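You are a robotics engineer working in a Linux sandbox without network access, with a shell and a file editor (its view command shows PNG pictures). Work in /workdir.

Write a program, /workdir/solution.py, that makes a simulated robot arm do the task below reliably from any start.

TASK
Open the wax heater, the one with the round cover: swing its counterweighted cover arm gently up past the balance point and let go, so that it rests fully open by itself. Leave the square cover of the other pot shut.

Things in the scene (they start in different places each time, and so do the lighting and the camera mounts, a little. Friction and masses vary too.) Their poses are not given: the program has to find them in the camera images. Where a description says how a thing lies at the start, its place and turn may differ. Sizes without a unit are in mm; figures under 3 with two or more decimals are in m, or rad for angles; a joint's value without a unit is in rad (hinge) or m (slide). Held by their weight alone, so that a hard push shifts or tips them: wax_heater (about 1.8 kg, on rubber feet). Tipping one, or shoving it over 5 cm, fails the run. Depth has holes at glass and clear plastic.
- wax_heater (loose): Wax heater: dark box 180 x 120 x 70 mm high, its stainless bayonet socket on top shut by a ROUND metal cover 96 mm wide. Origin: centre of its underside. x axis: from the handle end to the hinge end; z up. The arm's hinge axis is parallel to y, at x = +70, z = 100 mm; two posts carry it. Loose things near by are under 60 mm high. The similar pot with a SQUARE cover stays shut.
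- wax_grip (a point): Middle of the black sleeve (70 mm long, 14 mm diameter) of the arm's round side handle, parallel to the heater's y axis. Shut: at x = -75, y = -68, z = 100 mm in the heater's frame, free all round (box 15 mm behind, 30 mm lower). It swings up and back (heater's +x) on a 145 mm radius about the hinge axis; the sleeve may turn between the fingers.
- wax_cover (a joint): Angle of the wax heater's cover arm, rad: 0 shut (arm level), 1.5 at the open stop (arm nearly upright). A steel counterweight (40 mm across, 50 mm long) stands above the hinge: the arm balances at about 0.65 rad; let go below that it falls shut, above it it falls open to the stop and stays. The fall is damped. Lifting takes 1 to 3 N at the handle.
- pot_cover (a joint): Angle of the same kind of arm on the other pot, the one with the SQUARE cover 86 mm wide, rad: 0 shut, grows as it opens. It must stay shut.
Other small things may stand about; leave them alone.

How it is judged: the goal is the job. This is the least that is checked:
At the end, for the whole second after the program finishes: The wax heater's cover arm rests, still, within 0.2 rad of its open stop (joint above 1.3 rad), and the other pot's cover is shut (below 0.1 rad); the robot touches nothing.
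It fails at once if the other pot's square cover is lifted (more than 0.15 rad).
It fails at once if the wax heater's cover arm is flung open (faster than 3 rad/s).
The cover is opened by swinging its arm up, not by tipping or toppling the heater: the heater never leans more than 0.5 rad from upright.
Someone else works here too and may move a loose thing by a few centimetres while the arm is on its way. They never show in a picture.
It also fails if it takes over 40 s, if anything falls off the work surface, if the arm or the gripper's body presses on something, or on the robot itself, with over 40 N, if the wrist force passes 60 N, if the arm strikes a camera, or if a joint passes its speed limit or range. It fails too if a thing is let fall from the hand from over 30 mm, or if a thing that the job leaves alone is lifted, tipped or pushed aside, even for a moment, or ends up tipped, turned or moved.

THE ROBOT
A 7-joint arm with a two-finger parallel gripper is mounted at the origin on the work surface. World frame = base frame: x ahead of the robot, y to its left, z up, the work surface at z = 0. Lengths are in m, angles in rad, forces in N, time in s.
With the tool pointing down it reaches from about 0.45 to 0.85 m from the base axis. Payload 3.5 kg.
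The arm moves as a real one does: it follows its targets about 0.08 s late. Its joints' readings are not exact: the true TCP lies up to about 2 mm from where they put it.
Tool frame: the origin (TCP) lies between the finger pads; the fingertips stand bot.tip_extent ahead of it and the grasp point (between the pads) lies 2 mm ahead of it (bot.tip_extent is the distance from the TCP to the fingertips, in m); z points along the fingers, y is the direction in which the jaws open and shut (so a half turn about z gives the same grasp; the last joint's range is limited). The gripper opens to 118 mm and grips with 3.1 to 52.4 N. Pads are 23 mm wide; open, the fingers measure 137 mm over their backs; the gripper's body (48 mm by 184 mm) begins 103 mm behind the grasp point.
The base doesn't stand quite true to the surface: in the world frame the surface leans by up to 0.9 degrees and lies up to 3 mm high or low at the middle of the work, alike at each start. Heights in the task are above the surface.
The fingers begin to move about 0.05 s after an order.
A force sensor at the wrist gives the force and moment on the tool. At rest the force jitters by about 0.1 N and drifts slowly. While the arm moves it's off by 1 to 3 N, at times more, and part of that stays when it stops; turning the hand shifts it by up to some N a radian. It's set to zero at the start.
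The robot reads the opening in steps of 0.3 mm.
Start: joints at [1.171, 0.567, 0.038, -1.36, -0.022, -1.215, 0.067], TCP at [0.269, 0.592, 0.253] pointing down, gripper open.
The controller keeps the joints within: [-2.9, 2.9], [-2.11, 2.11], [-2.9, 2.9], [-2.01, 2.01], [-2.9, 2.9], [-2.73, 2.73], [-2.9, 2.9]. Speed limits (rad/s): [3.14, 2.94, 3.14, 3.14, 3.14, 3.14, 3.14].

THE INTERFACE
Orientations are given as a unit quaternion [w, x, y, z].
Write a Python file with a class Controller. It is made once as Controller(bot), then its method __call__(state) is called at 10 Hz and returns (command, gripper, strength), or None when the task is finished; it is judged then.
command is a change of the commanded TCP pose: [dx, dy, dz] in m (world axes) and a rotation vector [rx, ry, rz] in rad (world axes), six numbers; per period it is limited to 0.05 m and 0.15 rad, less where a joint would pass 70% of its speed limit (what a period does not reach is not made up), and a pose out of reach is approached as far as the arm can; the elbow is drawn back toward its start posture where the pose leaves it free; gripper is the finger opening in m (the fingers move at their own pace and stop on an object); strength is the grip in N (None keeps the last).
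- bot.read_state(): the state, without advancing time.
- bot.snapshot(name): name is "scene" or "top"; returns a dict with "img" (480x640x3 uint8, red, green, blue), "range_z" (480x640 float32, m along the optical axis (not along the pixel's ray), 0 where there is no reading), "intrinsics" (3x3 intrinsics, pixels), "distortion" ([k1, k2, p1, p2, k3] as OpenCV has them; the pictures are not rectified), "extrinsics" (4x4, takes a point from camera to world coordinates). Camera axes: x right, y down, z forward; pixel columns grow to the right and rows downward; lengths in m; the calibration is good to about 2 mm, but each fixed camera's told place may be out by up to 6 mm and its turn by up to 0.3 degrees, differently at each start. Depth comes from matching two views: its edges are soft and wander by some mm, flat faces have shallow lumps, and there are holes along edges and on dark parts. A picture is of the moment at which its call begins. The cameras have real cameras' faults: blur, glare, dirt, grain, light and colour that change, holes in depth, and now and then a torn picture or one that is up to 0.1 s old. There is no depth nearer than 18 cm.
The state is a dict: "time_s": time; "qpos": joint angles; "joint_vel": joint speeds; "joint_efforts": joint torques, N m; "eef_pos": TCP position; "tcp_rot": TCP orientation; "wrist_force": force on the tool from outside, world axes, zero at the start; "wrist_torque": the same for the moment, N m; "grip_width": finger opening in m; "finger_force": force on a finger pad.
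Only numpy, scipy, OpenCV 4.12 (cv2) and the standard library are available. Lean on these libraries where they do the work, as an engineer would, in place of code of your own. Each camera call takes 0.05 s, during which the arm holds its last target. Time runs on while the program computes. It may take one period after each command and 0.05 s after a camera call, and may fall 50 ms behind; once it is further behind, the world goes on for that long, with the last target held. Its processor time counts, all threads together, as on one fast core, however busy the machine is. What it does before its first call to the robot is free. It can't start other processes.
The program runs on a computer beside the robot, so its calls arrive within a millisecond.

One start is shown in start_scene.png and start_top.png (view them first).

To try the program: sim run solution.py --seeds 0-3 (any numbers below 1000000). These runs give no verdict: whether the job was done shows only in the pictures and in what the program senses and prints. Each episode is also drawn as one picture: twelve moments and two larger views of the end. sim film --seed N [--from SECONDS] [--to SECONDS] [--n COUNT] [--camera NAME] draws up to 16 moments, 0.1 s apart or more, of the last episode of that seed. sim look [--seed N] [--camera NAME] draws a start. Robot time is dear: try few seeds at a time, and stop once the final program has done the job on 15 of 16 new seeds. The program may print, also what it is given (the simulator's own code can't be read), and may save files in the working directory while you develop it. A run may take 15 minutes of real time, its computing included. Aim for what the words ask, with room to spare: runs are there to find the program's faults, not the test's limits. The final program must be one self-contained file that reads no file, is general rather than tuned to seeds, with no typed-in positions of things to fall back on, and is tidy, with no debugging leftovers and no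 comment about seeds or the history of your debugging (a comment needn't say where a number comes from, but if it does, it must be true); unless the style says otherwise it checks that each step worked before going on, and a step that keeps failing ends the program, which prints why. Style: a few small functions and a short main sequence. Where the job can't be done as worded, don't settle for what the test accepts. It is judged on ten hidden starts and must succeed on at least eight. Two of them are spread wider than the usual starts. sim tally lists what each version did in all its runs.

View /workdir/start_scene.png

View /workdir/start_top.png

```bash
cd /workdir; ls -la; sim --help; sim run --help; sim look --help; nproc; python3 -c "import matplotlib"
```

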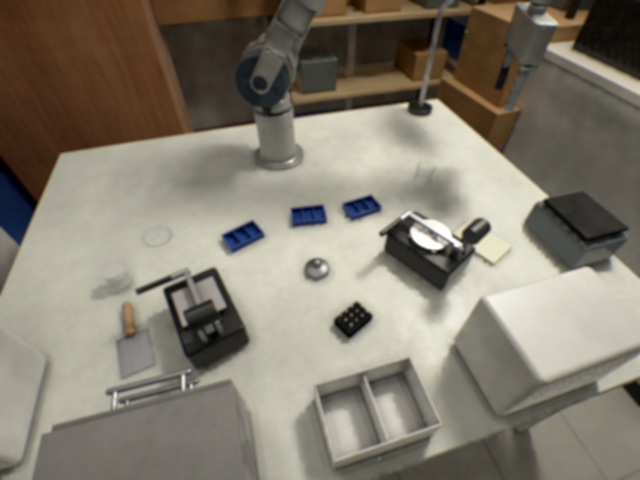

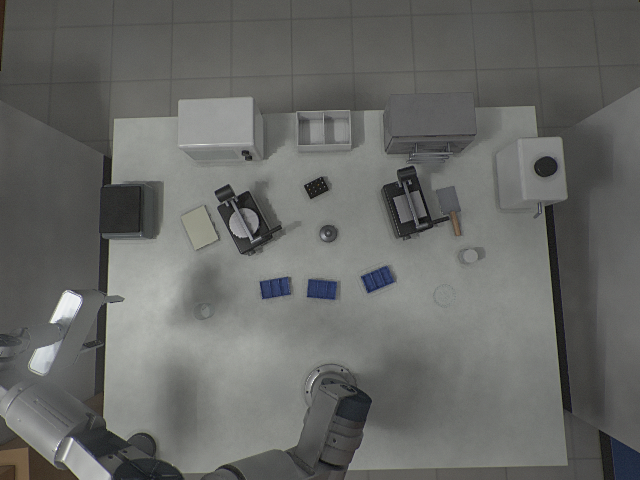

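```text
total 800
drwxr-xr-x  3 agent agent   4096 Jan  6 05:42 .
drwxr-xr-x 23 root  root    4096 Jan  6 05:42 ..
drwxr-xr-x  2 agent agent   4096 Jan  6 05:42 pics
-rw-r--r--  1 agent agent 361646 Jan  1  1970 start_scene.png
-rw-r--r--  1 agent agent 438566 Jan  1  1970 start_top.png
usage: sim [-h] {run,look,film,tally} ...

positional arguments:
  {run,look,film,tally}

options:
  -h, --help            show this help message and exit
usage: sim run [-h] [--seeds SEEDS] [--film] program

positional arguments:
  program

options:
  -h, --help     show this help message and exit
  --seeds SEEDS
  --film
usage: sim look [-h] [--seed SEED] [--camera CAMERA]

options:
  -h, --help       show this help message and exit
  --seed SEED
  --camera CAMERA
4
Traceback (most recent call last):
  File "<string>", line 1, in <module>
    import matplotlib
ModuleNotFoundError: No module named 'matplotlib'
```

```bash
cd /workdir; cat > grab.py <<'E'
import numpy as np, pickle, time, os
class Controller:
    def __init__(s, bot):
        s.bot=bot; s.d=[]
        print([a for a in dir(bot) if not a.startswith('_')], bot.tip_extent)
        print(bot.read_state())
    def __call__(s, st):
        s.d.append({n:s.bot.snapshot(n) for n in ('top','scene')})
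        if len(s.d)>=3:
            os.makedirs('data',exist_ok=True)
            f='data/%d.pkl'%len(os.listdir('data')); print(f)
            pickle.dump(s.d,open(f,'wb'))
            for n in ('top','scene'):
                print({k:v for k,v in s.d[0][n].items() if k not in('img','range_z')})
            return None
        return np.zeros(6),0.118,None
E
time sim run grab.py --seeds 0-1; sim look --seed 2; ls pics; sim tally
```

```text
seed 0: ran (1.8 s)
  peaks (forces smoothed over 0.04 s; joint_speed as a share of its limit): {'wrist_N': 0.12, 'joint_speed': 0.0}
  printed:
    ['PlanningError', 'read_state', 'snapshot', 'tip_extent'] 0.014
    {'time_s': 0.0, 'qpos': array([ 1.17077973,  0.56741165,  0.03866096, -1.36060328, -0.02201331,
           -1.21537936,  0.0670531 ]), 'joint_vel': array([-0.00265902, -0.00123283, -0.00266953,  0.0002531 ,  0.00152369,
            0.00384613,  0.00017911]), 'joint_efforts': array([-2.70116870e-01, -5.40389558e+01, -1.70573777e+00,  1.19334603e+01,
           -5.83025187e-01,  3.61283202e-02,  1.32531632e-02]), 'eef_pos': array([0.2689011 , 0.5914635 , 0.25177855]), 'tcp_rot': array([ 3.52878704e-04,  8.40813363e-01,  5.41324676e-01, -5.98943093e-04]), 'wrist_force': array([0., 0., 0.]), 'wrist_torque': array([-0.00206259, -0.00133416, -0.00310246]), 'finger_force': 0.0, 'grip_width': 0.117867}
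    data/1.pkl
    {'intrinsics': array([[366.73,   0.  , 320.78],
           [  0.  , 366.79, 231.74],
           [  0.  ,   0.  ,   1.  ]]), 'distortion': array([-3.283e-02,  3.659e-02, -2.300e-04,  3.000e-05, -1.260e-02]), 'extrinsics': array([[-0.00725565, -0.9914192 ,  0.13051947,  0.37527223],
           [-0.99988402,  0.00544518, -0.01422279,  0.00607302],
           [ 0.01339005, -0.13060753, -0.99134372,  1.22074351],
           [ 0.        ,  0.        ,  0.        ,  1.        ]])}
    {'intrinsics': array([[333.42857143,   0.        , 322.35714286],
           [  0.        , 333.42857143, 248.07142857],
           [  0.        ,   0.        ,   1.        ]]), 'distortion': array([-0.0317,  0.    ,  0.    ,  0.    ,  0.    ]), 'extrinsics': array([[ 0.23257235,  0.75515388, -0.61290514,  0.98083413],
           [ 0.97254202, -0.18607566,  0.13977796, -0.10308743],
           [-0.00849286, -0.62858449, -0.77769493,  0.67829257],
           [ 0.        ,  0.        ,  0.        ,  1.        ]])}
seed 1: ran (1.8 s)
  peaks (forces smoothed over 0.04 s; joint_speed as a share of its limit): {'wrist_N': 0.12, 'joint_speed': 0.0}
  printed:
    ['PlanningError', 'read_state', 'snapshot', 'tip_extent'] 0.014
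    {'time_s': 0.0, 'qpos': array([ 1.17081389,  0.56744295,  0.03861333, -1.36063727, -0.02200367,
           -1.21528902,  0.06698559]), 'joint_vel': array([-0.00224991, -0.00019385,  0.00266803,  0.00267334,  0.00187486,
            0.00172256,  0.00098062]), 'joint_efforts': array([-2.68186119e-01, -5.40245892e+01, -1.69883121e+00,  1.19505622e+01,
           -5.70227583e-01,  4.16461092e-02,  1.30282206e-02]), 'eef_pos': array([0.26890537, 0.59147147, 0.25174777]), 'tcp_rot': array([ 3.51712518e-04,  8.40797452e-01,  5.41349405e-01, -5.84827865e-04]), 'wrist_force': array([0., 0., 0.]), 'wrist_torque': array([ 0.00306153, -0.00700465,  0.0020724 ]), 'finger_force': 0.0, 'grip_width': 0.117867}
    data/0.pkl
    {'intrinsics': array([[366.73,   0.  , 320.78],
           [  0.  , 366.79, 231.74],
           [  0.  ,   0.  ,   1.  ]]), 'distortion': array([-3.283e-02,  3.659e-02, -2.300e-04,  3.000e-05, -1.260e-02]), 'extrinsics': array([[-0.01995736, -0.99003544,  0.13939701,  0.35795611],
           [-0.99976972,  0.01866184, -0.0105948 ,  0.01688697],
           [ 0.00788782, -0.13957636, -0.99017989,  1.24183731],
           [ 0.        ,  0.        ,  0.        ,  1.        ]])}
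    {'intrinsics': array([[333.42857143,   0.        , 322.35714286],
           [  0.        , 333.42857143, 248.07142857],
           [  0.        ,   0.        ,   1.        ]]), 'distortion': array([-0.0317,  0.    ,  0.    ,  0.    ,  0.    ]), 'extrinsics': array([[ 0.28913318,  0.72009611, -0.6307643 ,  0.9832828 ],
           [ 0.95726894, -0.22174143,  0.18565266, -0.12493944],
           [-0.00617882, -0.65748941, -0.75343845,  0.64014216],
           [ 0.        ,  0.        ,  0.        ,  1.        ]])}
seed 0 drawn, picture: /workdir/pics/film_2_0.png
seed 1 drawn, picture: /workdir/pics/film_2_1.png
2 run
picture: /workdir/pics/look_1.png
film_2_0.png
film_2_1.png
look_1.png
version 1, grab.py: 2 runs, on seeds 0-1; peak wrist force 0 N, highest fall 0 mm, largest shift of a thing to be left alone 0 mm
The program as it stands hasn't run.

real	0m9.183s
user	0m0.035s
sys	0m0.008s
```

```bash
cd /workdir; cat > grab.py <<'E'
import numpy as np, pickle, time, os
class Controller:
    def __init__(s, bot):
        s.bot=bot; s.d=[]
    def __call__(s, st):
        s.d.append({n:s.bot.snapshot(n) for n in ('top','scene')})
        if len(s.d)>=3:
            f='data/%d.pkl'%(time.time_ns()%10**9+int(abs(s.d[0]['top']['extrinsics'][0,3])*1e7)); print(f)
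            pickle.dump(s.d,open(f,'wb'))
            return None
        return np.zeros(6),0.118,None
E
mv data/1.pkl data/s0.pkl; mv data/0.pkl data/s1.pkl
sim run grab.py --seeds 2-11 > log; grep -E "^seed [0-9]+:|data/" log | paste - - | awk '{gsub(":","",$2); system("mv "$NF" data/s"$2".pkl")}'; ls data
cat > v.py <<'E'
import pickle,cv2,numpy as np
for n in('top','scene'):
    ims=[pickle.load(open(f'data/s{i}.pkl','rb'))[0][n]['img'][:,:,::-1] for i in range(12)]
    if n=='top': ims=[cv2.resize(i[60:360,120:520],None,fx=1.5,fy=1.5) for i in ims]
    cv2.imwrite(f'pics/all_{n}.png',np.vstack([np.hstack(ims[i:i+3]) for i in range(0,12,3)]))
E
python3 v.py
```

View /workdir/pics/all_top.png

View /workdir/pics/all_scene.png

```text
s0.pkl
s1.pkl
s10.pkl
s11.pkl
s2.pkl
s3.pkl
s4.pkl
s5.pkl
s6.pkl
s7.pkl
s8.pkl
s9.pkl
```

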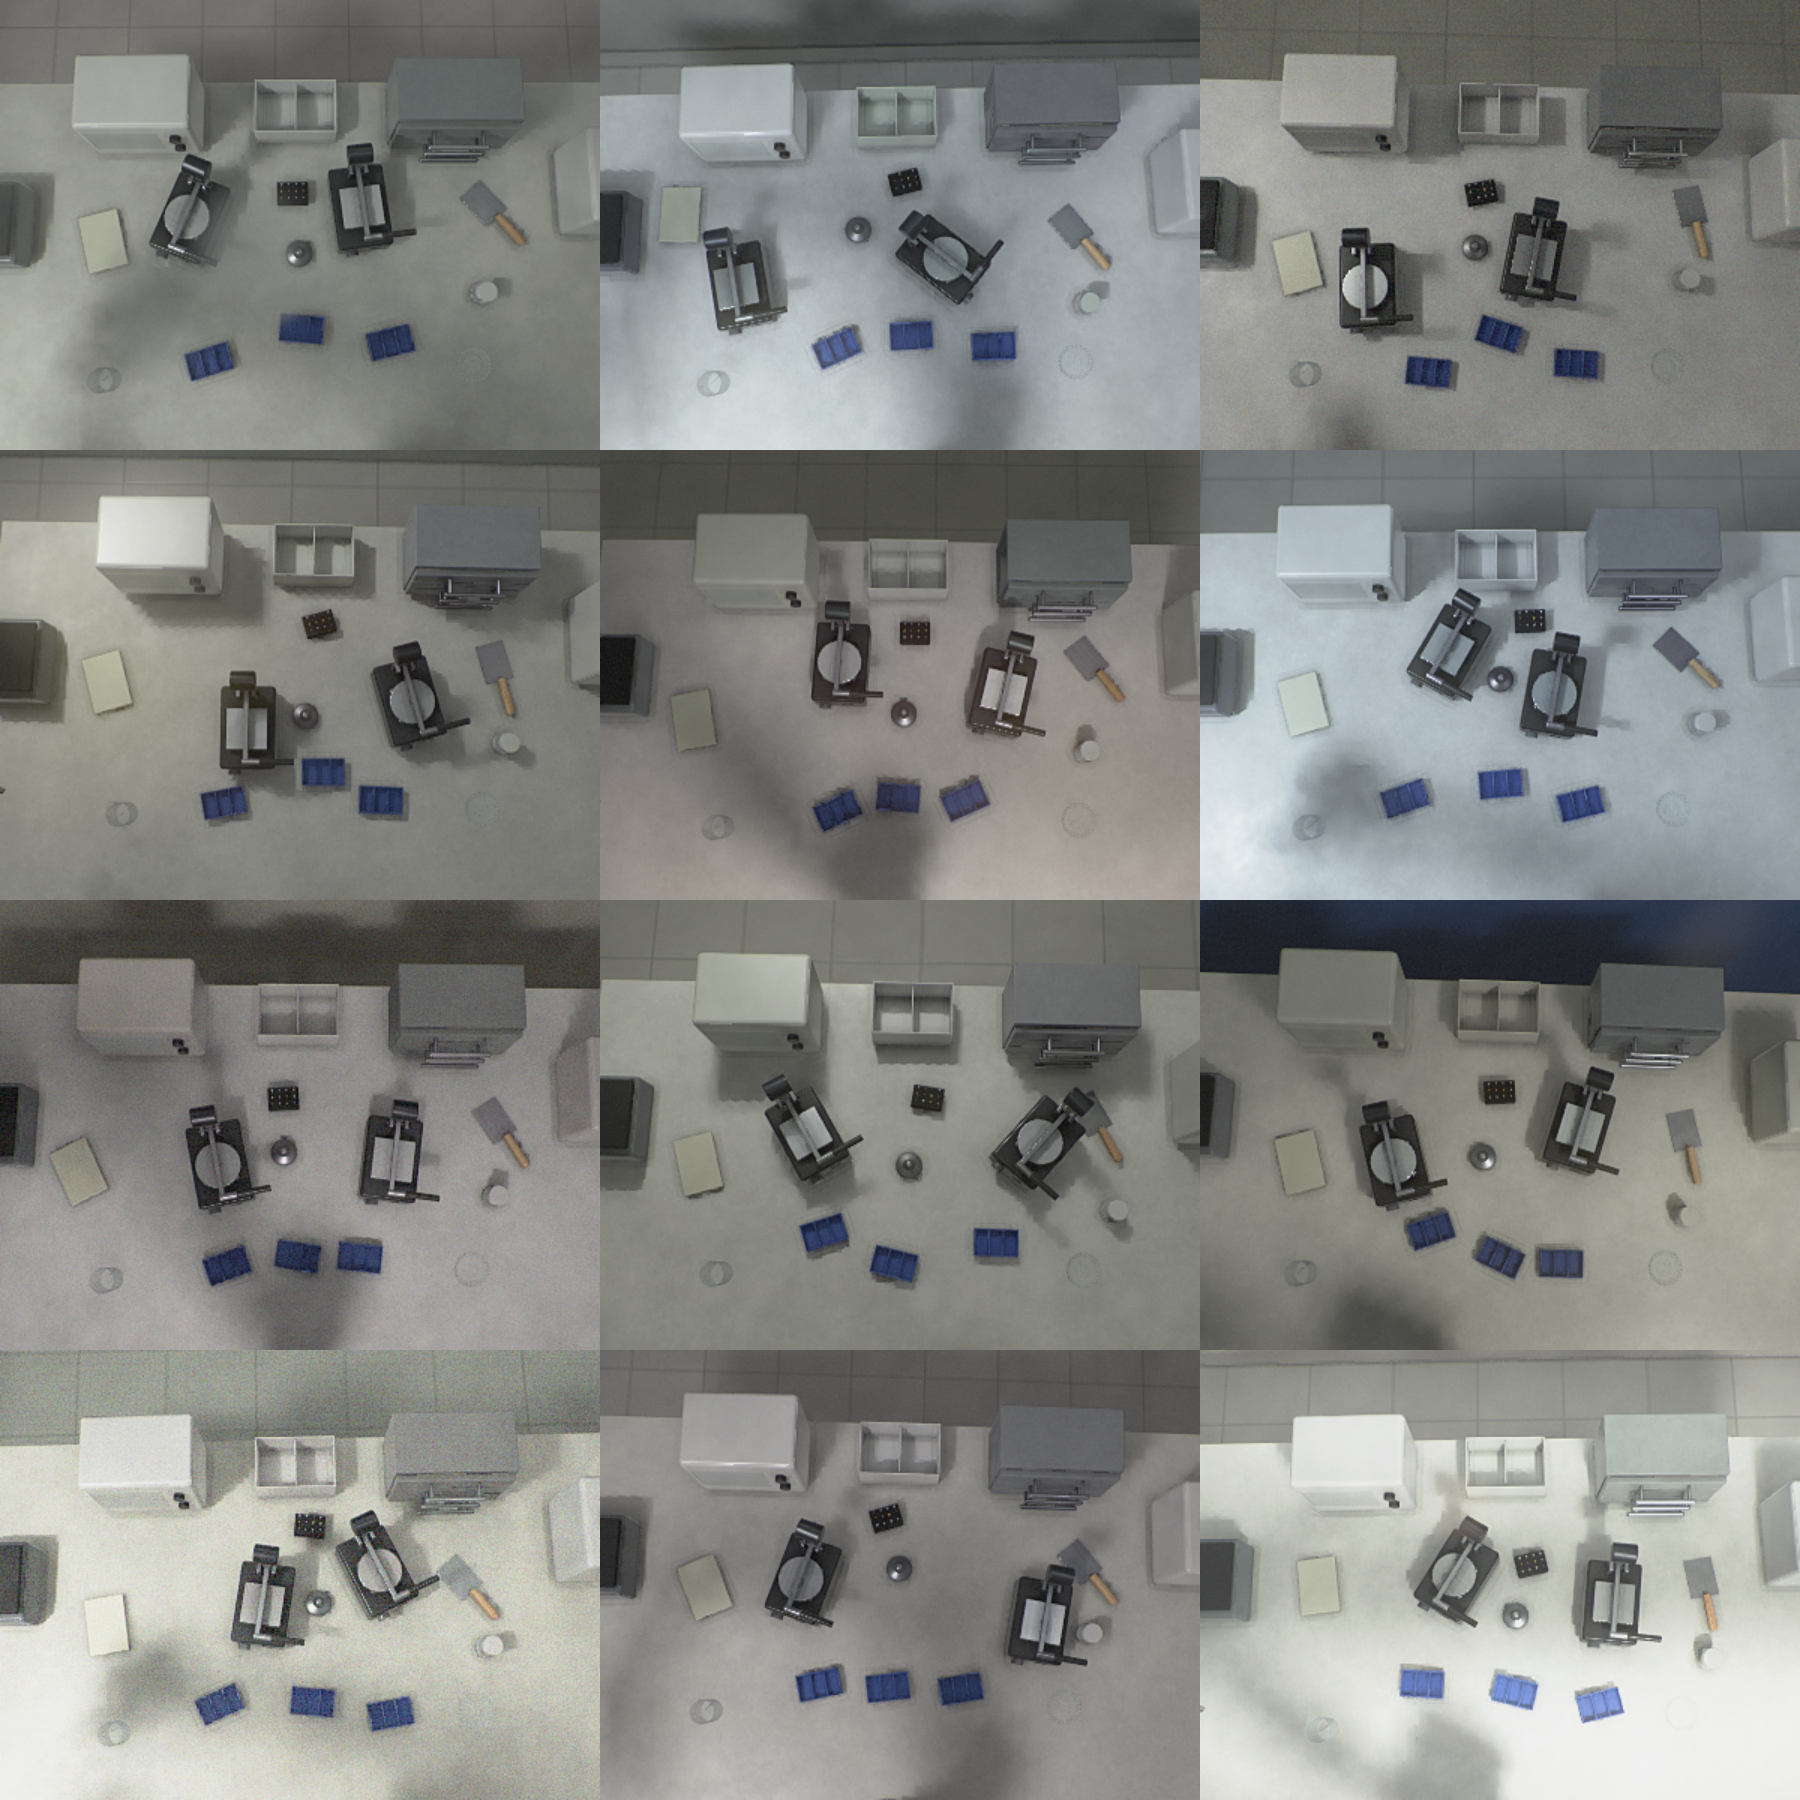

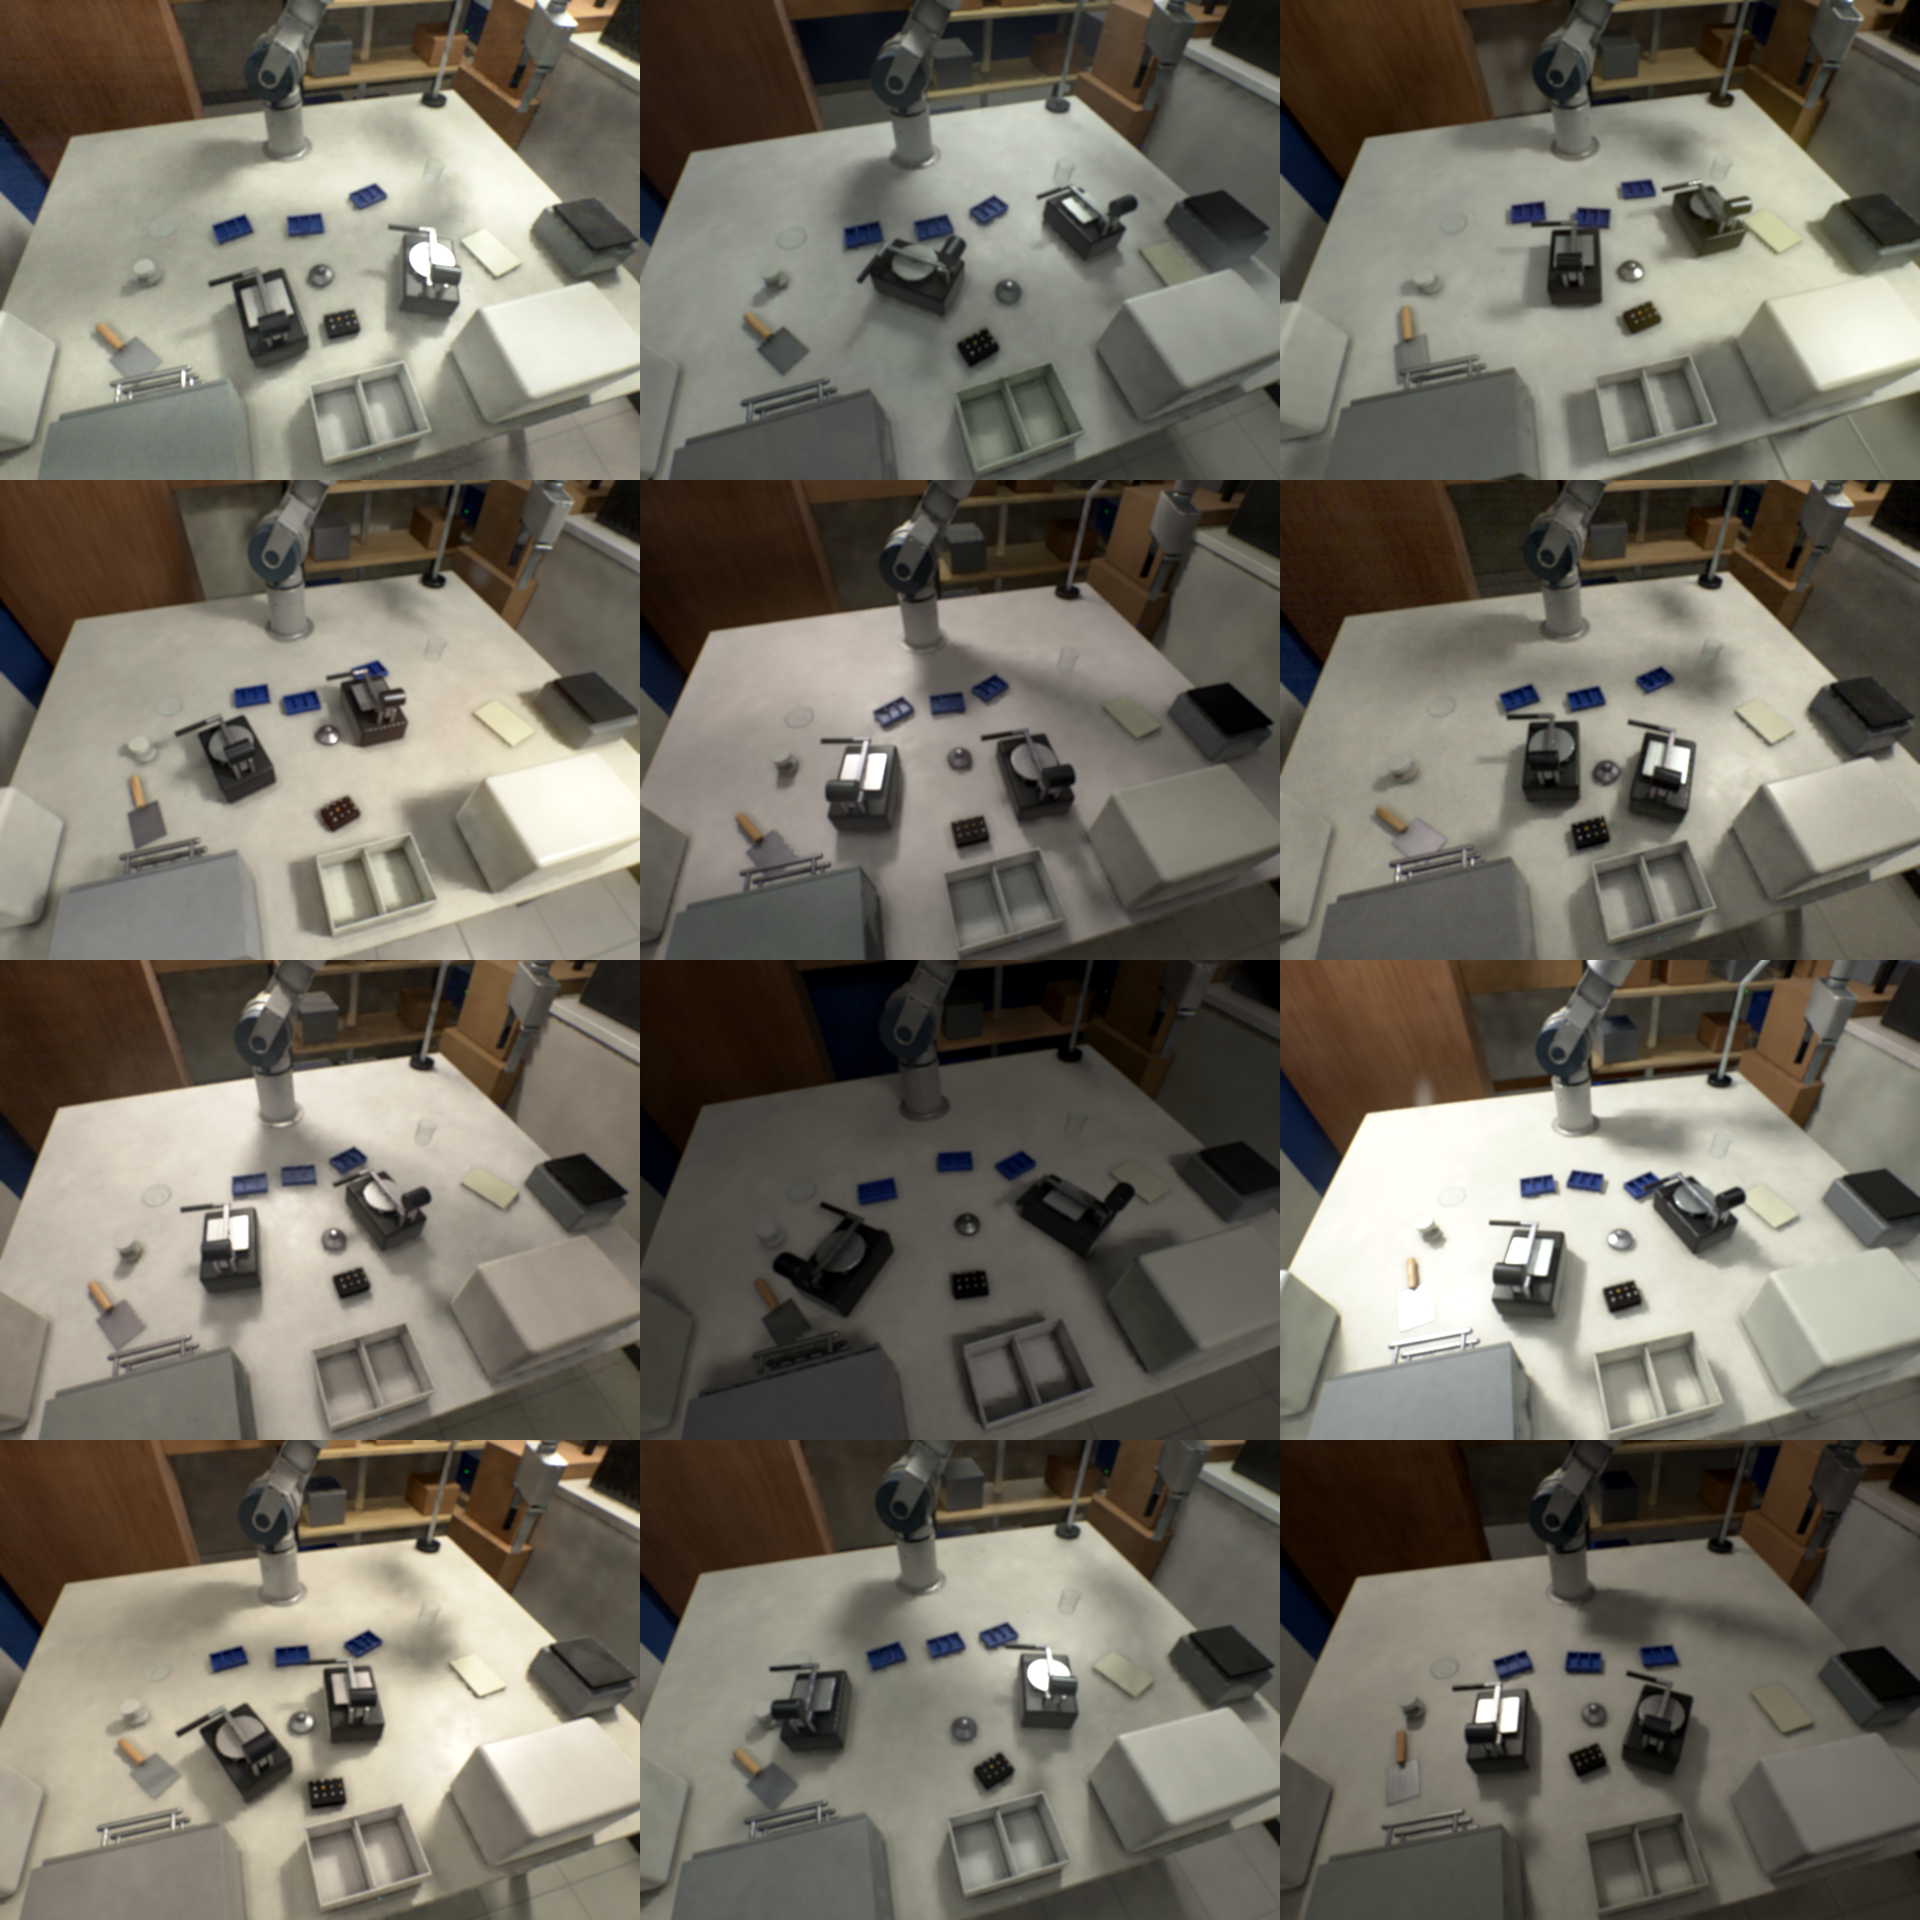

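```bash
cd /workdir; cat > v.py <<'E'
import pickle,cv2,numpy as np
def cloud(s):
    v,u=np.mgrid[:480,:640]
    r=cv2.undistortPoints(np.stack([u,v],-1).reshape(-1,1,2).astype(np.float32),s['intrinsics'],s['distortion']).reshape(480,640,2)
    p=np.dstack([r,np.ones((480,640))])*s['range_z'][...,None]
    return p@s['extrinsics'][:3,:3].T+s['extrinsics'][:3,3]
rows=[]
for i in (0,1,7,9):
    d=pickle.load(open(f'data/s{i}.pkl','rb'));row=[]
    for n,sl in(('top',np.s_[140:300,190:470]),('scene',np.s_[170:370,130:510])):
        s=d[0][n];P=cloud(s)
        h=cv2.applyColorMap(np.clip((P[...,2]+.02)/.22*255,0,255).astype(np.uint8),cv2.COLORMAP_TURBO);h[s['range_z']==0]=255
        if n=='top':row.append(cv2.resize(s['img'][sl][:,:,::-1],(700,400),interpolation=cv2.INTER_CUBIC))
        row.append(cv2.resize(h[sl],(700,400),interpolation=0))
    rows.append(np.hstack(row))
cv2.imwrite('pics/d.png',np.vstack(rows))
E
python3 v.py
```

View /workdir/pics/d.png

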